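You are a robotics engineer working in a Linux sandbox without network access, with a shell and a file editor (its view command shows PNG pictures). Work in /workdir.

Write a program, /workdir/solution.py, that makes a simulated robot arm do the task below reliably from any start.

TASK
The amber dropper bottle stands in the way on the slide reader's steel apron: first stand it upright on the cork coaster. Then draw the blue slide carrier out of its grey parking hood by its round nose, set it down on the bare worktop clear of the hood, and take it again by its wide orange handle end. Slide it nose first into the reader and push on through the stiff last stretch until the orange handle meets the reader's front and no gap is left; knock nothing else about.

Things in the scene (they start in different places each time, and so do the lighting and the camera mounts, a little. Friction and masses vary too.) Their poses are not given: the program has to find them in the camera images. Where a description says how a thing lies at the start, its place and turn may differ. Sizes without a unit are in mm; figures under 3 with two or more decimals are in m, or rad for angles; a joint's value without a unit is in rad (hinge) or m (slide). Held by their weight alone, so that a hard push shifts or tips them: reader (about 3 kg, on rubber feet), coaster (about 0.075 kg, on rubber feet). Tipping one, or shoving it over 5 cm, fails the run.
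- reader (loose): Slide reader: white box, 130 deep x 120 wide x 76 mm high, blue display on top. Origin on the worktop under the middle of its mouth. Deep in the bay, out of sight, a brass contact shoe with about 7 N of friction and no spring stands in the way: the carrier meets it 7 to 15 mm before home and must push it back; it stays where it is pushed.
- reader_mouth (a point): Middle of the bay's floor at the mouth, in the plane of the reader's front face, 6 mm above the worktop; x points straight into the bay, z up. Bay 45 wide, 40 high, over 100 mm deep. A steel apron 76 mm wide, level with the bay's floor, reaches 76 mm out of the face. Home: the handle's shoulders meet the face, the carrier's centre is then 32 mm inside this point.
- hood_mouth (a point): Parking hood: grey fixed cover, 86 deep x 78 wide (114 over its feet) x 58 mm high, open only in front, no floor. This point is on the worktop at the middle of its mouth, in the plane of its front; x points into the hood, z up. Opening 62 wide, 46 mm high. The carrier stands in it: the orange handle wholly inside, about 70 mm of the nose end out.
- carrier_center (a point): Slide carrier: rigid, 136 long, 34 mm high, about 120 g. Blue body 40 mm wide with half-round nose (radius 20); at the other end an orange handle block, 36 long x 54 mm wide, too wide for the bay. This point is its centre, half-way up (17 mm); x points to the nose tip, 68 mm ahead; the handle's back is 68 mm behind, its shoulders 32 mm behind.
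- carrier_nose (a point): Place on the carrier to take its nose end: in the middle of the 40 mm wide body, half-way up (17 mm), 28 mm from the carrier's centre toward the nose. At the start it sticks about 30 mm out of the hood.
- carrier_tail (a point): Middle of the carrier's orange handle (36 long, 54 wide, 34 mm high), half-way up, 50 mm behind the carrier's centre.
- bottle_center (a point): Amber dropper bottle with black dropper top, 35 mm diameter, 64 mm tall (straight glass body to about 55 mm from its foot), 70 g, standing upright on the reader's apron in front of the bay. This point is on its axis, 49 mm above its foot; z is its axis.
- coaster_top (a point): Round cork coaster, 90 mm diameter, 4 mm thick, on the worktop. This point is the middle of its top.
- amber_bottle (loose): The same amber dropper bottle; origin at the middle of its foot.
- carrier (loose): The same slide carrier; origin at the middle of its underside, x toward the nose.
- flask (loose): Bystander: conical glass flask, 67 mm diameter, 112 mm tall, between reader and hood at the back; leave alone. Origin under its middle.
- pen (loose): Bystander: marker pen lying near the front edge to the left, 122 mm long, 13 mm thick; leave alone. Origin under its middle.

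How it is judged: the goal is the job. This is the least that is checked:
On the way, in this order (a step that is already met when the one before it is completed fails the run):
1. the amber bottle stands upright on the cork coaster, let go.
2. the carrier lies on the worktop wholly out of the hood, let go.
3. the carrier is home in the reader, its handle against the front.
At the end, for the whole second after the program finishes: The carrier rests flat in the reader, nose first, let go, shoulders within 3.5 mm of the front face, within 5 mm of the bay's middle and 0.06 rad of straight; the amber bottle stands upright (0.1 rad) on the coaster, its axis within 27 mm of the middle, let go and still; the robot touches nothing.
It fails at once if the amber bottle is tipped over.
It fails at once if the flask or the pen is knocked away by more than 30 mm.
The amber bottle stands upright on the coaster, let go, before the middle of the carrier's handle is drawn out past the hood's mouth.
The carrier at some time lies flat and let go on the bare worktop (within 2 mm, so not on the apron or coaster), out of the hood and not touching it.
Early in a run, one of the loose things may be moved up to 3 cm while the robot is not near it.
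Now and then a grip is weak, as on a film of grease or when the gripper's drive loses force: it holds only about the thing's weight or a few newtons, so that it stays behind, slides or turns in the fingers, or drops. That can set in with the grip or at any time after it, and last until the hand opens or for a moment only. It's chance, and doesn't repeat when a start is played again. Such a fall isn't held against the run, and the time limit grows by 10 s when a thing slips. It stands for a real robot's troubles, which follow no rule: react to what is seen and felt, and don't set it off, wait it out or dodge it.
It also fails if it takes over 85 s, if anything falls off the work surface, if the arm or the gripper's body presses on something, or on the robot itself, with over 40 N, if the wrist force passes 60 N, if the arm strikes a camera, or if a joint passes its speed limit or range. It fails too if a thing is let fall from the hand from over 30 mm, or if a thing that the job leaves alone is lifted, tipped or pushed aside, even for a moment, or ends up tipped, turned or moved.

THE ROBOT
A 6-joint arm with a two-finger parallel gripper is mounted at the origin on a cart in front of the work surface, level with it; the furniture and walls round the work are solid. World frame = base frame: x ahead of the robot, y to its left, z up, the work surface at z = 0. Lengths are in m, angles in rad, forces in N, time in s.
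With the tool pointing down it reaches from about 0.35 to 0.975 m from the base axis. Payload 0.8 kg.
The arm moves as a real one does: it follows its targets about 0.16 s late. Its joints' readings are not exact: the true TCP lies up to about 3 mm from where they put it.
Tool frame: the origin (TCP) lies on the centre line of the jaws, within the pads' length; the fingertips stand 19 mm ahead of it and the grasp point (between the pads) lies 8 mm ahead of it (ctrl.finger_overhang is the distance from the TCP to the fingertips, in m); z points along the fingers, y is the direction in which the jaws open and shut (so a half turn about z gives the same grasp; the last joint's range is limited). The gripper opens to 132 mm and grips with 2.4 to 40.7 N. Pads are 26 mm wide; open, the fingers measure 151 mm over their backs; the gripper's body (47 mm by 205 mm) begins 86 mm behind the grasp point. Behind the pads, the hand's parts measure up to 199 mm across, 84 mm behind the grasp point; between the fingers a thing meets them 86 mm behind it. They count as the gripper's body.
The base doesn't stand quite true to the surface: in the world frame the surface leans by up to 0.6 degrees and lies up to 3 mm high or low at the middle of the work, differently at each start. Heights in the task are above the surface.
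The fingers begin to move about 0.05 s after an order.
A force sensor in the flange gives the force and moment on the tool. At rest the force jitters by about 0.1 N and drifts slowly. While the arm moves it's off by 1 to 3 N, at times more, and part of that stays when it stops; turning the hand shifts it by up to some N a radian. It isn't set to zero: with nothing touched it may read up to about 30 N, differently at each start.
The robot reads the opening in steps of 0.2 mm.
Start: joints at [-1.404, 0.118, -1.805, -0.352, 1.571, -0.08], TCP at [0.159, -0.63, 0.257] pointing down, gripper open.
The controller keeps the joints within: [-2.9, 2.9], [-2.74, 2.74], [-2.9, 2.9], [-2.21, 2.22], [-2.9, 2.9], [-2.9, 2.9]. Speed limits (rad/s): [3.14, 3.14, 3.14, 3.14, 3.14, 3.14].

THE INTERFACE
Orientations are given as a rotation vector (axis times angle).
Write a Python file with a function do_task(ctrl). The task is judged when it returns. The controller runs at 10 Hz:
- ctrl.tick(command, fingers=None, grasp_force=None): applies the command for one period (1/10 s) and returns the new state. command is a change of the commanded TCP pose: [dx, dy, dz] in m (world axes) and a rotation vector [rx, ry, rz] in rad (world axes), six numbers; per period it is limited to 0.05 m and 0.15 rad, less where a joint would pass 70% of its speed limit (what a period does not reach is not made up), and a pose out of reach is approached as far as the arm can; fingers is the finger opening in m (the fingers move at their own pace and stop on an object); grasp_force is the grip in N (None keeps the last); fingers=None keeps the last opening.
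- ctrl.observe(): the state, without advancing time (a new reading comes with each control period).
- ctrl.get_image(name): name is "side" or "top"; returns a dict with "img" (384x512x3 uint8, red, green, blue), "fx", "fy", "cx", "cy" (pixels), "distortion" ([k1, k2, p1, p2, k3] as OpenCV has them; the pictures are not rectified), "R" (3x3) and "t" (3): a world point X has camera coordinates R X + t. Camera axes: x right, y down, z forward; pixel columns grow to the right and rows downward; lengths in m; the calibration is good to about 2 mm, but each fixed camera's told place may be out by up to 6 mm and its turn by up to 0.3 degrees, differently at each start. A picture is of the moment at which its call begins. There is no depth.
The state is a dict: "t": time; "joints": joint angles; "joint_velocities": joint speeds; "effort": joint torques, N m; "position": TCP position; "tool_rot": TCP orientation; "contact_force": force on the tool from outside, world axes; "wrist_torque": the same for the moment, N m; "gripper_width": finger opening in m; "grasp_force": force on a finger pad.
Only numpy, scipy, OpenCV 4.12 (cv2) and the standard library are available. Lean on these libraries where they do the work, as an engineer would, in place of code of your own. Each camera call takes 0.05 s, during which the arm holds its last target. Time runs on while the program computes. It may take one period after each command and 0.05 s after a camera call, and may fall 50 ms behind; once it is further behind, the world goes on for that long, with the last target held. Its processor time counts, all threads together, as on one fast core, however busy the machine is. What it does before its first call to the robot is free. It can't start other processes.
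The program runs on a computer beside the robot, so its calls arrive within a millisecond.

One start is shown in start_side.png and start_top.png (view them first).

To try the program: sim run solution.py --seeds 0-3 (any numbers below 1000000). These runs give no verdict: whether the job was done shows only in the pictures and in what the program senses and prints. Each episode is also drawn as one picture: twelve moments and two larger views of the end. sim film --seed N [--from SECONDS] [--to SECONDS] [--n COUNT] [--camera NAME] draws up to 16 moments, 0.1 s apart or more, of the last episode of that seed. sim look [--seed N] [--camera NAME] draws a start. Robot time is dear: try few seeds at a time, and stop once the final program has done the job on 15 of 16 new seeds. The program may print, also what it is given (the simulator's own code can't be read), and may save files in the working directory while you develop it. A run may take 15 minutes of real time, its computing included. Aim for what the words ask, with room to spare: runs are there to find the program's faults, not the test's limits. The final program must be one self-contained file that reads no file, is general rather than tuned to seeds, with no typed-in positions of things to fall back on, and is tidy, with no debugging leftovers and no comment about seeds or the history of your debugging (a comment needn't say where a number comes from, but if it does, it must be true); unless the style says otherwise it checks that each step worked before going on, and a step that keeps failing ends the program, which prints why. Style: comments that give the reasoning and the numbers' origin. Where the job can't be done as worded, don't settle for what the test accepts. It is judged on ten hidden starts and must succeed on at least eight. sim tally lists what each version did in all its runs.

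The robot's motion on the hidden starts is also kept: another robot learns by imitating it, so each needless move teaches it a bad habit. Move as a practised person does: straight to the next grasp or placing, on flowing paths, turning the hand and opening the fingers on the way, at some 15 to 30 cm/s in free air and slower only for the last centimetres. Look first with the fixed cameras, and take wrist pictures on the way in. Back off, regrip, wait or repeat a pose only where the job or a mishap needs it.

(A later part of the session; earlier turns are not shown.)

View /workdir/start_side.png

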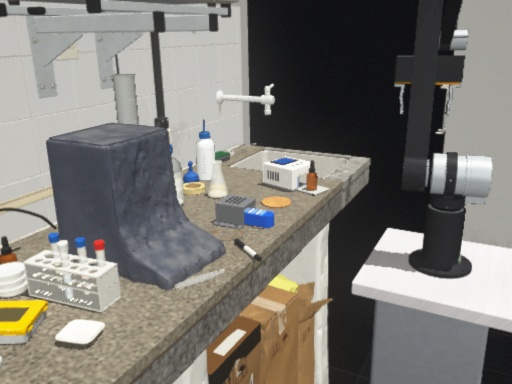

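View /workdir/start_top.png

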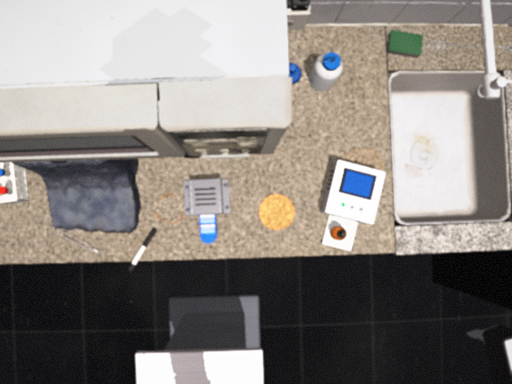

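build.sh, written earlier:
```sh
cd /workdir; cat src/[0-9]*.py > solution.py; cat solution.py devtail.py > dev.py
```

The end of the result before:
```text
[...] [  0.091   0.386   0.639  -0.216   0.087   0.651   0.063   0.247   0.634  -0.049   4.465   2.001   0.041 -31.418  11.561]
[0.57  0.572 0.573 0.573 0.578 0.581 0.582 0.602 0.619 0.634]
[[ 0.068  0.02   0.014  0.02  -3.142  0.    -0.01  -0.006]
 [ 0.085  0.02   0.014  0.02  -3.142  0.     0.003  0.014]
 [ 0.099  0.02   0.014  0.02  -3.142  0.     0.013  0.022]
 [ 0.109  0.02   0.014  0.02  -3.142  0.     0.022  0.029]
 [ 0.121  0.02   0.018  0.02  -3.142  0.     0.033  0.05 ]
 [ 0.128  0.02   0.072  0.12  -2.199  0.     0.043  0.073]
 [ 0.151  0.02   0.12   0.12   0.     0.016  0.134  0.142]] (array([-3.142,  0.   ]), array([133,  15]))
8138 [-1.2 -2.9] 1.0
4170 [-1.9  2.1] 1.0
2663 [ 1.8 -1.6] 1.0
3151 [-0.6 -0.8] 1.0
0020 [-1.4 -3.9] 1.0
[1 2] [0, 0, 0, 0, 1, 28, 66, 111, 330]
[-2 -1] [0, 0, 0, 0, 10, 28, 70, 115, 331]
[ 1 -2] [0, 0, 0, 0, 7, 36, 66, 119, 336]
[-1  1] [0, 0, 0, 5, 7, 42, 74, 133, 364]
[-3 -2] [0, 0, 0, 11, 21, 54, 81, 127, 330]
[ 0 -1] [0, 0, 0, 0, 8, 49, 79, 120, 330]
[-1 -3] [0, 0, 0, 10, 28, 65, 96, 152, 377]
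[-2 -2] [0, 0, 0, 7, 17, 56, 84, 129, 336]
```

```bash
cd /workdir && wc -l src/*.py && cat src/0_head.py src/4_arm.py
```

```bash
cd /workdir && cat src/5_job.py
```

```bash
cd /workdir && cat src/1_vision.py; cat devtail.py build.sh
```

```bash
cd /workdir && cat src/2_scene.py src/3_plan.py
```

```text
   49 src/0_head.py
  234 src/1_vision.py
  201 src/2_scene.py
  188 src/3_plan.py
  171 src/4_arm.py
  460 src/5_job.py
 1303 total
"""Stand the dropper bottle on the coaster, then take the slide carrier from its hood to the reader.

Things are found by fitting their outlines to the top camera's pictures. That camera's told pose
is out by several mm, more than the 2.5 mm of play in the bay, so the hand is fitted in the same
pictures and the arm is steered in the camera's frame. Heights are found by touch. Loads are
carried as low as the things in the way allow, so that a slip is a short fall that can be put right.

Units are m, rad, N and s.
"""
from copy import copy
from typing import NamedTuple

import cv2
import numpy as np
from scipy.ndimage import gaussian_filter1d, maximum_filter1d
from scipy.spatial import ConvexHull
from scipy.spatial.transform import Rotation

# Sizes from the task's description.
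BOTTLE_RADIUS, COASTER_RADIUS, COASTER_HEIGHT = 0.0175, 0.045, 0.004
READER_HEIGHT, APRON_HEIGHT, HOOD_HEIGHT, FLASK_HEIGHT, PEN_HEIGHT = 0.076, 0.006, 0.058, 0.112, 0.013
CARRIER_HEIGHT, CARRIER_HALF_LENGTH, BODY_WIDTH, HANDLE_WIDTH = 0.034, 0.068, 0.040, 0.054
HOME_DEPTH = 0.032          # the carrier's centre inside the reader's mouth when home
GRASP_AHEAD, TIPS_AHEAD, PALM_BEHIND = 0.008, 0.019, 0.076  # from the TCP, along the fingers
FINGER_THICKNESS = 0.010
START_COMMAND = (0.159, -0.63, 0.257, -1.324)  # the yaw is joint 1 less joint 6
PERIOD = 0.1

# Sizes measured in the cameras' pictures.
BOTTLE_HEIGHT = 0.100       # with its dropper
DISPLAY, DISPLAY_HEIGHT = (0.059, 0.111, 0.035), 0.079  # near edge, far edge, half width
PLATE, PLATE_ABOVE_TCP = (0.021, 0.100), 0.166          # half sizes of the hand's white top plate

# Measured on the arm.
SHOULDER_OFFSET = 0.052     # the TCP lies this far to the left of joint 1's heading
INNER_REACH = 0.33          # joint 3 is 0.07 rad short of its limit at 0.31 m

# The map covers the part of the worktop that the arm can work on, in 2 mm cells (rows are x).
CELL, MAP_ORIGIN, MAP_SHAPE = 0.002, np.array([0.25, -0.60]), (280, 460)


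class Mishap(Exception):
    """A step went wrong in a way that another try may put right."""


class GiveUp(Exception):
    """The job can't be carried on."""


# ------------------------------------------------------------------ the arm

FREE_SPEED, CARRY_SPEED, BOTTLE_SPEED, DRAW_SPEED = 0.27, 0.22, 0.17, 0.12
ACCELERATION, BRAKING, CORNERING = 0.7, 0.45, 0.9
# Contact measured about 7 N a mm, and the arm runs 0.16 s late: at this speed a touch stays near 10 N.
TOUCH_SPEED, TOUCH_FORCE = 0.014, 2.5
BUMP_FORCE = 10.0  # well over the sensor's 1 to 3 N of error in motion
METRIC = np.array([1, 1, 1, TURN_LENGTH])


def rounded(waypoints, spacing=0.002):
    """The path through the waypoints, evenly sampled, its corners rounded over about 10 mm."""
    waypoints = np.asarray(waypoints)
    run = np.r_[0, np.cumsum(np.linalg.norm(np.diff(waypoints, axis=0) * METRIC, axis=1) + 1e-9)]
    even = np.linspace(0, run[-1], int(run[-1] / spacing) + 3)
    path = np.stack([np.interp(even, run, column) for column in waypoints.T], 1)
    # Mirroring the path through its ends keeps the ends where they are.
    padded = np.pad(path, ((20, 20), (0, 0)), "reflect", reflect_type="odd")
    return gaussian_filter1d(padded, 4.5, axis=0)[20:-20]


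class Arm:
    """The hand, always pointing down, steered in the top camera's frame."""

    def __init__(self, ctrl):
        self.ctrl = ctrl
        self.state = ctrl.observe()
        self.command = np.array(START_COMMAND)
        self.offset = np.zeros(4)    # the hand as the camera sees it, less the hand as the joints tell it
        self.velocity = np.zeros(4)  # of the command
        self.fingers = self.grip_force = None
        self.weak_for = 0            # periods for which the grip has been short of its force
        self.in_step = True          # no camera call has let time pass since the state was read

    @property
    def target(self):
        return self.command + self.offset

    @property
    def axes(self):
        return Rotation.from_rotvec(self.state["tool_rot"]).as_matrix()

    @property
    def pose(self):
        axes = self.axes
        yaw = self.command[3] + wrap(np.arctan2(axes[1, 0], axes[0, 0]) - self.command[3])
        return np.array([*self.state["position"], yaw]) + self.offset

    @property
    def force(self):
        return np.array(self.state["contact_force"])

    @property
    def width(self):
        return self.state["gripper_width"]

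    @property
    def holds_something(self):
        return self.fingers == 0 and self.width > 0.030

    def step(self, change=(0, 0, 0, 0)):
        self.state = self.ctrl.tick([*change[:3], 0, 0, change[3]], self.fingers, self.grip_force)
        self.command += change
        self.in_step = True
        weak = self.fingers == 0 and self.state["grasp_force"] < 0.7 * self.grip_force
        self.weak_for = self.weak_for + 1 if weak else 0
        self.velocity = np.array(change) / PERIOD

    def halt(self):
        """Stop where the hand is: the target runs ahead of it, and is taken back."""
        self.step(np.clip(self.pose - self.target, -0.028, 0.028) * [1, 1, 1, 0])
        self.velocity = np.zeros(4)

    def follow(self, waypoints, speed, end_speed=0.0, watch=None):
        """Move through the waypoints. Breaks off, still moving, and says False once watch() is true."""
        path = rounded(waypoints)
        steps = np.diff(path, axis=0) * METRIC
        lengths = np.linalg.norm(steps, axis=1) + 1e-9
        run = np.r_[0, np.cumsum(lengths)]
        bends = np.linalg.norm(np.diff(steps / lengths[:, None], axis=0), axis=1) / lengths[1:]
        squares = np.r_[np.linalg.norm(self.velocity * METRIC) ** 2,
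                        np.minimum(speed ** 2, CORNERING / (bends + 1e-6)), end_speed ** 2]
        # The fastest profile that can brake for every limit ahead and speed up from every limit behind.
        squares = np.minimum.accumulate((squares + 2 * BRAKING * run)[::-1])[::-1] - 2 * BRAKING * run
        squares = np.minimum.accumulate(squares - 2 * ACCELERATION * run) + 2 * ACCELERATION * run
        speeds = np.sqrt(np.maximum(squares, 1e-6))
        times = np.r_[0, np.cumsum(2 * lengths / (speeds[1:] + speeds[:-1]))]
        unloaded = self.force
        for t in np.linspace(0, times[-1], int(np.ceil(times[-1] / PERIOD)) + 1)[1:]:
            self.step(np.array([np.interp(t, times, column) for column in path.T]) - self.target)
            if np.linalg.norm(self.force - unloaded) > BUMP_FORCE:
                self.halt()
                raise Mishap("the hand or its load ran into something")
            unloaded += 0.1 * (self.force - unloaded)  # the zero wanders as the hand turns
            if watch and watch():
                return False
        return True

    def settle(self):
        """Let the arm catch up with its target."""
        for _ in range(6):
            if np.linalg.norm((self.pose - self.target) * METRIC) < 0.0025:
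                break
            self.step()

    def touch_down(self, lowest, firm_above=np.inf):
        """Lower until the load is borne, and return that height.

        In a weak grip the load yields before anything is felt: then it stops at the lowest height,
        which keeps the fingertips off the ground, and returns None. Above firm_above a light
        contact doesn't count: it is one end of a load that hangs askew, and pressing on lays it flat.
        """
        unloaded = self.force[2]
        while self.pose[2] > lowest:
            self.step([0, 0, -TOUCH_SPEED * PERIOD * (2 if self.pose[2] > firm_above + 0.008 else 1), 0])
            if self.force[2] - unloaded > (BUMP_FORCE if self.pose[2] > firm_above else TOUCH_FORCE):
                height = self.pose[2]
                self.step([0, 0, height - self.target[2], 0])
                self.velocity = np.zeros(4)
                return height
        self.halt()
        return None

    def grip(self, width, force, meanwhile=None):
        """Close the fingers and check where they stop. Returns what meanwhile(), run as they close, does."""
        self.fingers, self.grip_force = 0.0, force
        self.step()
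        result = meanwhile() if meanwhile else None
        for _ in range(12):
            before = self.width
            self.step()
            if before - self.width < 0.0005:
                break
        self.weak_for = 0
        if abs(self.width - width) > 0.004:
            raise Mishap(f"the fingers closed to {self.width * 1000:.0f} mm, not {width * 1000:.0f}")
        return result

    def release(self, opening):
        self.fingers = opening
        for _ in range(8):
            self.step()
            if self.width > opening - 0.004:
                break

    def picture(self, camera):
        self.in_step = False
        return Picture(self.ctrl.get_image(camera))

    def look(self):
        """A top picture with the arm masked out; the hand in it renews the camera's offset."""
        in_step, hand, picture = self.in_step, self.pose, self.picture("top")
        wrist = np.array([*hand[:2], self.state["joints"][0]])

        def hide(frame, outline, low, high):
            picture.hide(prism(to_world(frame, outline), hand[2] + low, hand[2] + high))

        # The extents of wrist and forearm were read off the pictures, generously.
        hide(wrist, box(-0.15, 0.028, 0.032), PLATE_ABOVE_TCP, 0.26)
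        hide(wrist, box(-0.40, -0.12, 0.075) - [0, 0.035], PLATE_ABOVE_TCP, 0.34)
        plate = np.array([*(hand[:3] - PLATE_ABOVE_TCP * self.axes[:, 2]), hand[3]])
        # The camera's told pose can be out by 13 mm at first; later only a little is left.
        reaches = (0.004, 0.004) if self.offset.any() else (0.014, 0.008, 0.004)
        fit = picture.fit(PLATE_EDGES, flat(plate), plate[2], reaches)
        if in_step and fit.support > 0.7 and fit.seen > 0.75:
            self.offset += at_height(fit.pose - flat(plate), 0)
        hide(flat(self.pose), box(-0.015, 0.015, self.width / 2 + 0.012), -TIPS_AHEAD, PALM_BEHIND)
        hide(flat(self.pose), box(-0.026, 0.026, 0.106), PALM_BEHIND, PLATE_ABOVE_TCP)
        return picture
```

```text
# ------------------------------------------------------------------ the job

TRIES = 6
BOTTLE_GRIP, CARRIER_GRIP = 20.0, 40.0  # the carrier is held off its centre and needs all there is
WEAK_PERIODS = 3    # a grip short of its force for this long is given up for a fresh one
OFF_CENTRE = 0.022  # of the 27 mm allowed the bottle, 5 are kept for errors of measurement
# Pushing the shoe measured 8 to 11 N, and the reader can slide from about 13 N. So the stop is told
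# by a rise over the shoe's force at the right depth. The feed slows to nothing at PUSH_LIMIT.
HOME_FORCE, HOME_RISE, PUSH_LIMIT = 11.5, 2.5, 20.0


class Job:
    def __init__(self, ctrl):
        self.arm = Arm(ctrl)
        self.scene = self.side = None
        self.amber_height = None  # top of the standing bottle's glass, as the side camera sees it
        self.level = 0.0          # the worktop's height where the carrier last lay, as the arm tells it
        self.load = None          # the hold on the carrier, while there is one
        self.rest = None          # where it is to lie between its two grips
        self.rested = False       # it has lain there, let go

    def run(self):
        self.attempt("find the things", self.survey, self.arm.step)
        self.place_bottle()
        self.attempt("load the carrier into the reader", self.load_carrier, self.recover_carrier)
        if self.bottle_is_off_centre():  # one of the two was moved after the bottle was placed
            self.place_bottle()
            self.stand_back()
            self.check_bottle_stands()

    @staticmethod
    def attempt(what, action, recover):
        for _ in range(TRIES):
            try:
                return action()
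            except Mishap as mishap:
                print(f"Trying to {what}: {mishap}.")
            try:
                recover()
            except Mishap as mishap:
                print(f"Putting that right: {mishap}.")
        raise GiveUp(f"could not {what} in {TRIES} tries")

    # ---- looking and getting about

    def survey(self):
        self.scene = Scene(self.arm.look())
        self.side = SideView(self.arm.picture("side"), self.scene["carrier"])

    def refresh(self, held=None):
        """Look again: any of the loose things may have been moved while the hand was elsewhere."""
        picture, scene = self.arm.look(), self.scene
        if held:
            scene.poses[held] = self.load.pose(self.arm.pose) if self.load else flat(self.arm.pose)
        for name in ("reader", "coaster", "bottle", "carrier"):
            if name != held:
                scene.follow(picture, name)
        if held == "carrier":
            self.check_hold(picture)
        scene.note_clutter(picture)
        return picture

    def travel(self, goal, load, speed, without=(), **options):
        """Route from where the target is now; an arm in motion keeps its direction for a moment."""
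        arm = self.arm
        lead = arm.target + arm.velocity * 0.06
        route = plan_route(lead, goal, load, self.scene.heights(MARGIN, without), self.scene.edge)
        return arm.follow([arm.target, *route], speed, **options)

    def reach(self, goal, opening, **options):
        """Take the empty hand to a pose, setting the fingers on the way."""
        self.arm.fingers = opening
        return self.travel(goal, Load(hand_points(opening)), FREE_SPEED, **options)

    def approach(self, grasp, opening):
        """Reach for grasp(), with a last look from afar, before the hand hides what it is after."""
        arm, goal = self.arm, grasp()

        def within(distance):
            return np.linalg.norm((arm.pose - goal)[:2]) < distance

        if not within(0.17):
            self.reach(goal, opening, watch=lambda: within(0.125))
            self.refresh()
        goal = grasp()
        if self.can_slide_to(goal):
            arm.follow([arm.target, goal], FREE_SPEED)
        else:
            self.reach(goal, opening)
        arm.settle()

    def can_slide_to(self, goal):
        """Whether the open fingers already stand either side of the thing, with a free way along it."""
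        start = self.arm.target
        along, aside = to_local(flat(start), goal[:2])
        if abs(along) > 0.1 or abs(aside) > 0.009 or abs(goal[3] - start[3]) > 0.1 or abs(goal[2] - start[2]) > 0.015:
            return False
        way = flat(np.linspace(start, goal, 6))
        needed = lowest_tcp(self.scene.heights(0, without=["carrier"]), hand_points(OPEN_CARRIER), way)
        return abs(along) < 0.01 or needed.max() < goal[2] - self.level - 0.004

    def hand_at(self, poses, z):
        """The hand pose for the first of a run of grasp poses, turned so that joint 6 can do them all."""
        turn = half_turns_for(np.array(poses), self.arm.target[3])
        if turn is None:
            raise GiveUp("the wrist can't turn as far as it would have to")
        return at_height(ahead(poses[0], 0, turn), z)

    def stand_back(self):
        """Withdraw the open hand up and towards the base, lying across, out of the top camera's way."""
        x, y, _, _ = self.arm.target
        place = max(np.hypot(x, y) - 0.15, INNER_REACH) * heading(np.arctan2(y, x))
        self.reach(self.hand_at([[*place, 0.0]], 0.10), self.arm.fingers)
        self.arm.settle()

    # ---- the bottle

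    def place_bottle(self):
        self.attempt("stand the bottle on the coaster", self.move_bottle, self.recover_bottle)

    def bottle_is_off_centre(self):
        return np.linalg.norm((self.scene["bottle"] - self.scene["coaster"])[:2]) > OFF_CENTRE

    def amber_top(self, place):
        return self.side.amber_top(self.arm.picture("side"), place)

    def check_bottle_stands(self):
        # Lying, the glass would be 29 mm lower.
        top = self.amber_top(self.scene["bottle"])
        if self.amber_height is not None and (top is None or top < self.amber_height - 0.018):
            self.arm.halt()
            raise GiveUp("the bottle is not to be seen standing")

    def ground_under(self, place):
        return min(float(on_map(self.scene.heights(0, without=["bottle"]), place[:2])), APRON_HEIGHT)

    def bottle_grasp(self):
        # With the jaws parallel to the reader's front, neither finger has to go between it and the bottle.
        bottle = self.scene["bottle"]
        return self.hand_at([[*bottle[:2], self.scene["reader"][2]]], self.ground_under(bottle) + BOTTLE_HOLD)

    def move_bottle(self):
        arm = self.arm
        self.approach(self.bottle_grasp, OPEN_BOTTLE)
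        arm.grip(2 * BOTTLE_RADIUS, BOTTLE_GRIP, meanwhile=lambda: self.refresh(held="bottle"))
        self.carry_bottle()
        arm.touch_down(COASTER_HEIGHT + BOTTLE_HOLD - 0.007)
        arm.release(OPEN_BOTTLE)
        self.refresh(held="bottle")
        if self.bottle_is_off_centre():
            raise Mishap("the bottle is off the coaster's middle")
        # The hand leaves upwards whatever comes next, which shows the bottle to the side camera.
        arm.follow([arm.target, arm.target + [0, 0, 0.045, 0]], FREE_SPEED, end_speed=FREE_SPEED)
        self.check_bottle_stands()

    def carry_bottle(self):
        """Carry the bottle to just above the coaster, watching that it doesn't sink in the fingers."""
        arm, scene = self.arm, self.scene
        start, width, top = arm.pose, arm.width, self.amber_top(arm.pose)
        checked, self.amber_height = start, top

        def check_grip():
            nonlocal checked
            sunk = 0.0
            # The first look is due once it should have lifted, then one every 5 cm or on a dip in the grip.
            due = np.linalg.norm((arm.pose - checked)[:3]) > (0.008 if checked is start else 0.05)
            if (due or arm.weak_for) and top is not None:
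                checked, now = arm.pose, self.amber_top(arm.pose)
                sunk = np.inf if now is None else top + checked[2] - start[2] - now
            if abs(arm.width - width) > 0.002 or sunk > 0.007 or arm.weak_for >= WEAK_PERIODS:
                arm.halt()
                raise Mishap("the grip on the bottle gave way")

        for _ in range(2):
            spot = bottle_spot(scene)
            self.travel(np.array([*spot, COASTER_HEIGHT + BOTTLE_HOLD + 0.005, arm.target[3]]), BOTTLE_LOAD,
                        BOTTLE_SPEED, ["bottle"], end_speed=TOUCH_SPEED, watch=check_grip)
            scene.follow(arm.look(), "coaster")
            if np.linalg.norm(bottle_spot(scene) - spot) < 0.007:
                break

    def recover_bottle(self):
        """Stand a bottle that is still between the pads on level ground; else withdraw and look for it."""
        arm, scene = self.arm, self.scene
        if arm.holds_something:
            heights, kernel = scene.heights(0, without=["bottle"]), round_kernel(BOTTLE_RADIUS + 0.004)
            # A bottle that slid to the ground can be dragged down a step but not up one.
            level = cv2.dilate(heights, kernel) == cv2.erode(heights, kernel)
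            places = cell_centre(np.flatnonzero(level & (heights <= on_map(heights, arm.pose[:2]))))
            places = places[places[:, 0] > scene.edge + 0.025]
            place = places[np.argmin(np.linalg.norm(places - arm.pose[:2], axis=1))]
            arm.follow([arm.target, [*place, *arm.target[2:]]], 0.08)
            arm.touch_down(self.ground_under(place) + BOTTLE_HOLD - 0.004)
            scene.poses["bottle"] = flat(arm.pose)
            arm.release(OPEN_BOTTLE)
            if (self.amber_top(arm.pose) or 0) > (self.amber_height or np.inf) - 0.012:
                return  # it stands between the open fingers, ready for a fresh grip
        arm.release(OPEN_BOTTLE)
        self.stand_back()
        fit = scene.find_bottle(arm.look())
        if fit.support < 0.6:
            raise GiveUp("the bottle is not to be seen standing")
        scene.poses["bottle"] = fit.pose
        self.refresh()

    # ---- the carrier

    def load_carrier(self):
        """Carry on from wherever the carrier lies: after a slip that can be anywhere on its way."""
        if not self.lies_ready():
            self.rest_carrier()
        entered = self.in_bay(self.scene["carrier"])
        unloaded = self.take_handle(APRON_HEIGHT if entered else 0)
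        if not entered:
            unloaded = self.present_to_bay()
        self.slide_home(unloaded)
        self.leave_and_check()

    def lies_ready(self):
        """Whether the carrier has had its rest on the worktop and can now be taken by the handle."""
        carrier, heights = self.scene["carrier"], self.scene.heights(0.002, without=["carrier"])
        self.rested |= bool(on_bare_worktop(heights, carrier))
        return self.rested and (self.in_bay(carrier) or (
            lowest_tcp(heights, hand_points(OPEN_CARRIER, HANDLE), carrier) < CARRIER_HOLD
            and half_turns_for(self.handle_run(), 0) is not None))

    def in_hood(self, carrier):
        hood = self.scene["hood"]
        x, y = to_local(hood, carrier[:2])
        return x > -CARRIER_HALF_LENGTH - DRAW_CLEAR - 0.004 and abs(y) < 0.02 and abs(wrap(carrier[2] - hood[2])) > 2.9

    def in_bay(self, carrier):
        reader = self.scene["reader"]
        x, y = to_local(reader, carrier[:2])
        return x > 0.008 - CARRIER_HALF_LENGTH and abs(y) < 0.015 and abs(wrap(carrier[2] - reader[2])) < 0.3

    def bay_pose(self):
        """The pose before the bay, by the shorter turn from where the carrier points."""
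        carrier, bay = self.scene["carrier"], before_bay(self.scene)
        return np.array([*bay[:2], carrier[2] + wrap(bay[2] - carrier[2])])

    def handle_run(self):
        """The grasp poses from taking the handle to pushing it home."""
        bay = self.bay_pose()
        return np.array([ahead(self.scene["carrier"], HANDLE), ahead(bay, HANDLE), ahead(bay, HANDLE + INSERTION)])

    def watch_carrier(self, in_the_open=True):
        """A watch for a move, that raises a mishap if the hold on the carrier is failing."""
        arm, width, next_look = self.arm, self.arm.width, 0.0

        def check():
            nonlocal next_look
            # The width changes if the carrier leaves the pads or twists between them.
            if abs(arm.width - width) > 0.004:
                arm.halt()
                raise Mishap("the carrier slipped from the fingers")
            if arm.weak_for >= WEAK_PERIODS:
                raise Mishap("the grip on the carrier has gone weak")
            # A greasy grip keeps its force and width, and shows only in the carrier's sagging.
            lift = arm.pose[2] - CARRIER_HOLD - self.level
            if arm.weak_for:
                next_look = 0.0
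            elif in_the_open and lift > 0.012 and arm.state["t"] > next_look:
                next_look = arm.state["t"] + 0.7
                if self.side.blue_below(arm.picture("side"), self.load.pose(arm.pose), lift, self.scene["reader"]) > 8:
                    raise Mishap("the carrier sags in the fingers")
        return check

    def check_hold(self, picture):
        """Find the carrier by its free end, which the hand doesn't hide, and so measure the hold."""
        arm, load, scene = self.arm, self.load, self.scene
        expected = load.pose(arm.pose)
        picture = scene.with_hidden(picture, ["hood", "reader"], tall_parts_only=True)
        guesses = np.array([ahead(expected, d) for d in sorted(np.arange(-0.04, 0.041, 0.002), key=abs)])
        fit = picture.find(CARRIER_EDGES, guesses, max(arm.pose[2] - CARRIER_HOLD - self.level, 0))
        if fit.seen > 0.2 and fit.support < 0.5:
            raise Mishap("the carrier is not where the fingers had it")
        if fit.sound:
            free_end = -0.05 * np.sign(load.grip)
            slid, aside = to_local(expected, ahead(fit.pose, free_end)[:2]) - [free_end, 0]
            self.load = carrier_load(load.grip - slid, load.turn - aside / (free_end - load.grip))
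            scene.poses["carrier"] = fit.pose
            if arm.holds_something and abs(slid) > 0.008:
                raise Mishap("the carrier has slid in the fingers")

    def nose_grasp(self):
        carrier = self.scene["carrier"].copy()
        if self.in_hood(carrier):  # the jaws square the carrier to themselves, so they are squared to the hood
            carrier[2] += wrap(self.scene["hood"][2] + np.pi - carrier[2])
        return self.hand_at([ahead(carrier, NOSE)], self.level + CARRIER_HOLD)

    def rest_carrier(self):
        """Draw the carrier out by its nose and set it down on the worktop."""
        arm, scene = self.arm, self.scene
        self.approach(self.nose_grasp, OPEN_CARRIER)
        self.refresh()
        if self.bottle_is_off_centre():  # it has to be in place before the carrier comes out
            self.place_bottle()
            self.approach(self.nose_grasp, OPEN_CARRIER)
        carrier = scene["carrier"]
        load = carrier_load(NOSE, np.pi * round((arm.target[3] - carrier[2]) / np.pi))
        parked = self.in_hood(carrier)
        start = drawn_out(scene, carrier) if parked else carrier
        self.rest = arm.grip(BODY_WIDTH, CARRIER_GRIP, meanwhile=lambda: choose_rest(scene, start, load))
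        self.load = load
        if parked:
            self.draw_out()
            if not len(fit_to_lie(scene, self.rest[None], load, NOSE_TO_HANDLE)):  # something has been moved
                self.rest = choose_rest(scene, start, load)
        self.travel(at_height(self.load.hand(self.rest), self.level + CARRIER_HOLD + 0.005), self.load,
                    CARRY_SPEED, ["carrier"], end_speed=TOUCH_SPEED, watch=self.watch_carrier())
        self.lay_down()
        if not self.lies_ready():
            raise Mishap("the carrier doesn't lie clear on the worktop")

    def draw_out(self):
        arm, watch = self.arm, self.watch_carrier(in_the_open=False)
        # Half of the hood's 12 mm of headroom takes the carrier over the coaster's rim.
        raised = arm.target + [0, 0, 0.006, 0]
        for _ in range(2):
            carrier = self.load.pose(arm.target)
            way = at_height(drawn_out(self.scene, carrier) - carrier, 0)
            if np.linalg.norm(way) < 0.004:
                break
            arm.follow([arm.target, raised, raised + way], DRAW_SPEED, watch=watch)
            self.refresh(held="carrier")
            raised = arm.target

    def lay_down(self):
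        """Lower the carrier on to the worktop, let go and see how it lies."""
        arm, z = self.arm, self.level + CARRIER_HOLD
        # The worktop's lean and the arm's errors change its height by up to about 4 mm on the way.
        landed = arm.touch_down(z - 0.005, firm_above=z + 0.004)
        if landed is not None and landed < z + 0.004:
            self.level = landed - CARRIER_HOLD
        arm.release(OPEN_CARRIER)
        self.refresh(held="carrier")
        self.load = None

    def take_handle(self, ground):
        """Grip the handle; returns the force sensor's reading with nothing touched."""
        arm = self.arm
        self.approach(lambda: self.hand_at(self.handle_run(), self.level + ground + CARRIER_HOLD), OPEN_CARRIER)
        unloaded = arm.force
        arm.grip(HANDLE_WIDTH, CARRIER_GRIP)
        self.load = carrier_load(HANDLE, arm.target[3] - self.scene["carrier"][2])
        return unloaded

    def present_to_bay(self):
        """Bring the carrier before the bay, just off the apron; returns the force reading before the touch."""
        arm, z = self.arm, self.level + APRON_HEIGHT + CARRIER_HOLD
        self.travel(at_height(self.load.hand(self.bay_pose()), z + 0.012), self.load, CARRY_SPEED, ["carrier"],
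                    watch=self.watch_carrier())
        self.refresh(held="carrier")
        unloaded = arm.force
        arm.follow([arm.target, at_height(self.load.hand(self.bay_pose()), z + 0.003)], DRAW_SPEED, TOUCH_SPEED)
        landed = arm.touch_down(z - 0.006, firm_above=z + 0.006)
        # It goes in 2 mm above the floor, a third of the bay's headroom. If no touch was felt the
        # grip is yielding, and the carrier rides in on the floor.
        arm.step([0, 0, (z if landed is None else landed + 0.002) - arm.target[2], 0])
        return unloaded

    def slide_home(self, unloaded):
        """Feed the carrier along the bay, yielding sideways and up, until the shoulders bear on the front."""
        arm, reader, width = self.arm, self.scene["reader"], self.arm.width
        inward, sideways = (np.array([*heading(reader[2] + a), 0]) for a in (0, np.pi / 2))
        speed, shoe = 0.0, []
        for _ in range(60):
            force, carrier = arm.force - unloaded, self.load.pose(arm.pose)
            push, to_go = -force @ inward, HOME_DEPTH - to_local(reader, carrier[:2])[0]
            if push > 4:
                shoe.append(push)
            home = to_go < 0.0035 and len(shoe) > 1 and push > max(HOME_FORCE, np.median(shoe) + HOME_RISE)
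            stuck = len(shoe) > 2 and min(shoe[-3:]) > 0.75 * PUSH_LIMIT
            # A weak grip is kept until the carrier is far enough in to lie flat by itself.
            slipping = abs(arm.width - width) > 0.004 or (arm.weak_for >= WEAK_PERIODS and to_go < 0.08)
            if home or stuck or slipping or to_go < -0.003:
                break  # which of these it was, the look afterwards will confirm
            # Gently until the nose is well in the mouth, and from where it may meet the shoe.
            limit = 0.06 if to_go > 0.095 else np.clip((to_go - 0.016) * 3.5, 0.028, 0.13)
            speed = min(speed + 0.05, limit, 0.04 * (1 - push / PUSH_LIMIT) if push > 4 else np.inf)
            # Give way to what exceeds the sensor's error; more so upwards, as the push dips the soft wrist.
            across = np.array([force @ sideways, force[2]])
            give = np.clip([0.00012, 0.0002] * (across - np.clip(across, -1.5, 1.5)), -0.001, 0.001)
            twist = np.clip(wrap(reader[2] - self.load.pose(arm.target)[2]), -0.02, 0.02)
            arm.step([*(speed * PERIOD * inward + give[0] * sideways + [0, 0, give[1]]), twist])
        # The wrist is wound up like a spring: take the push off before the fingers open.
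        arm.halt()
        arm.step([*(-0.0002 * max(push, 0) * inward), 0])

    def leave_and_check(self):
        """Let go, draw back, and measure the gap between shoulders and front."""
        arm, scene = self.arm, self.scene
        arm.release(OPEN_CARRIER + 0.006)
        back = at_height([*(-0.1 * heading(scene["reader"][2])), 0], 0.07)
        arm.follow([arm.target, arm.target + back * [0.3, 0.3, 0.5, 0], arm.target + back], FREE_SPEED)
        arm.settle()
        scene.poses["carrier"] = ahead(scene["reader"], HOME_DEPTH)
        self.find_in_bay(self.refresh())
        self.load = None
        gap = HOME_DEPTH - to_local(scene["reader"], scene["carrier"][:2])[0]
        if gap > 0.0022:  # the measurement is good to about 1 mm
            raise Mishap(f"a gap of {gap * 1000:.1f} mm is left")
        print(f"The carrier is home (gap seen: {gap * 1000:.1f} mm).")

    def find_in_bay(self, picture):
        scene = self.scene
        guesses = np.array([ahead(scene["reader"], d) for d in np.arange(HOME_DEPTH, -0.08, -0.002)])
        fit = scene.with_hidden(picture, ["reader"], tall_parts_only=True).find(CARRIER_EDGES, guesses, APRON_HEIGHT)
        if fit.support < 0.7 or fit.seen < 0.1:
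            raise Mishap("the carrier is not to be seen in the bay")
        scene.poses["carrier"] = fit.pose

    def take_to_refuge(self):
        """Bring a failing hold to the nearest place where the carrier will lie flat and not fall."""
        arm, scene, load = self.arm, self.scene, self.load
        held = load.pose(arm.target + 0.15 * arm.velocity)  # about where the hand can stop
        if self.in_hood(held):
            goal = ahead(held, -max(scene.edge + 0.022 - held[0], 0))
            arm.follow([arm.target, at_height(load.hand(goal), arm.target[2])], DRAW_SPEED)
        else:
            near = fit_to_lie(scene, around(held, 0.08, 0.35, 0.01), load, [load.grip])
            goal = at_height(load.hand(near[0] if len(near) else self.rest), self.level + CARRIER_HOLD + 0.008)
            self.travel(goal, load, CARRY_SPEED, ["carrier"], end_speed=TOUCH_SPEED)

    def recover_carrier(self):
        """Lay down a carrier that is still between the pads; else withdraw and look for it."""
        arm, scene = self.arm, self.scene
        if self.load is None and arm.fingers != 0:
            return  # nothing was held, and the last look still stands
        if self.load and arm.holds_something:
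            try:
                self.take_to_refuge()
            except Mishap as mishap:
                print(f"On the way to a safe place: {mishap}.")
            try:
                return self.lay_down()
            except Mishap as mishap:
                print(f"On laying it down: {mishap}.")
        if self.load:
            scene.poses["carrier"], self.load = self.load.pose(arm.pose), None
        arm.release(OPEN_CARRIER + 0.004)
        self.stand_back()
        picture = arm.look()
        scene.follow(picture, "reader")
        try:
            self.find_in_bay(picture)
        except Mishap:
            fit = scene.find_carrier(scene.with_hidden(picture, ["hood"], tall_parts_only=True), CARRIER_EDGES)
            if fit.support < 0.55:
                raise GiveUp("the carrier is not to be seen lying flat") from None
            scene.poses["carrier"] = fit.pose
        self.refresh()


def do_task(ctrl):
    try:
        Job(ctrl).run()
    except GiveUp as reason:
        print(f"Stopping: {reason}.")
```

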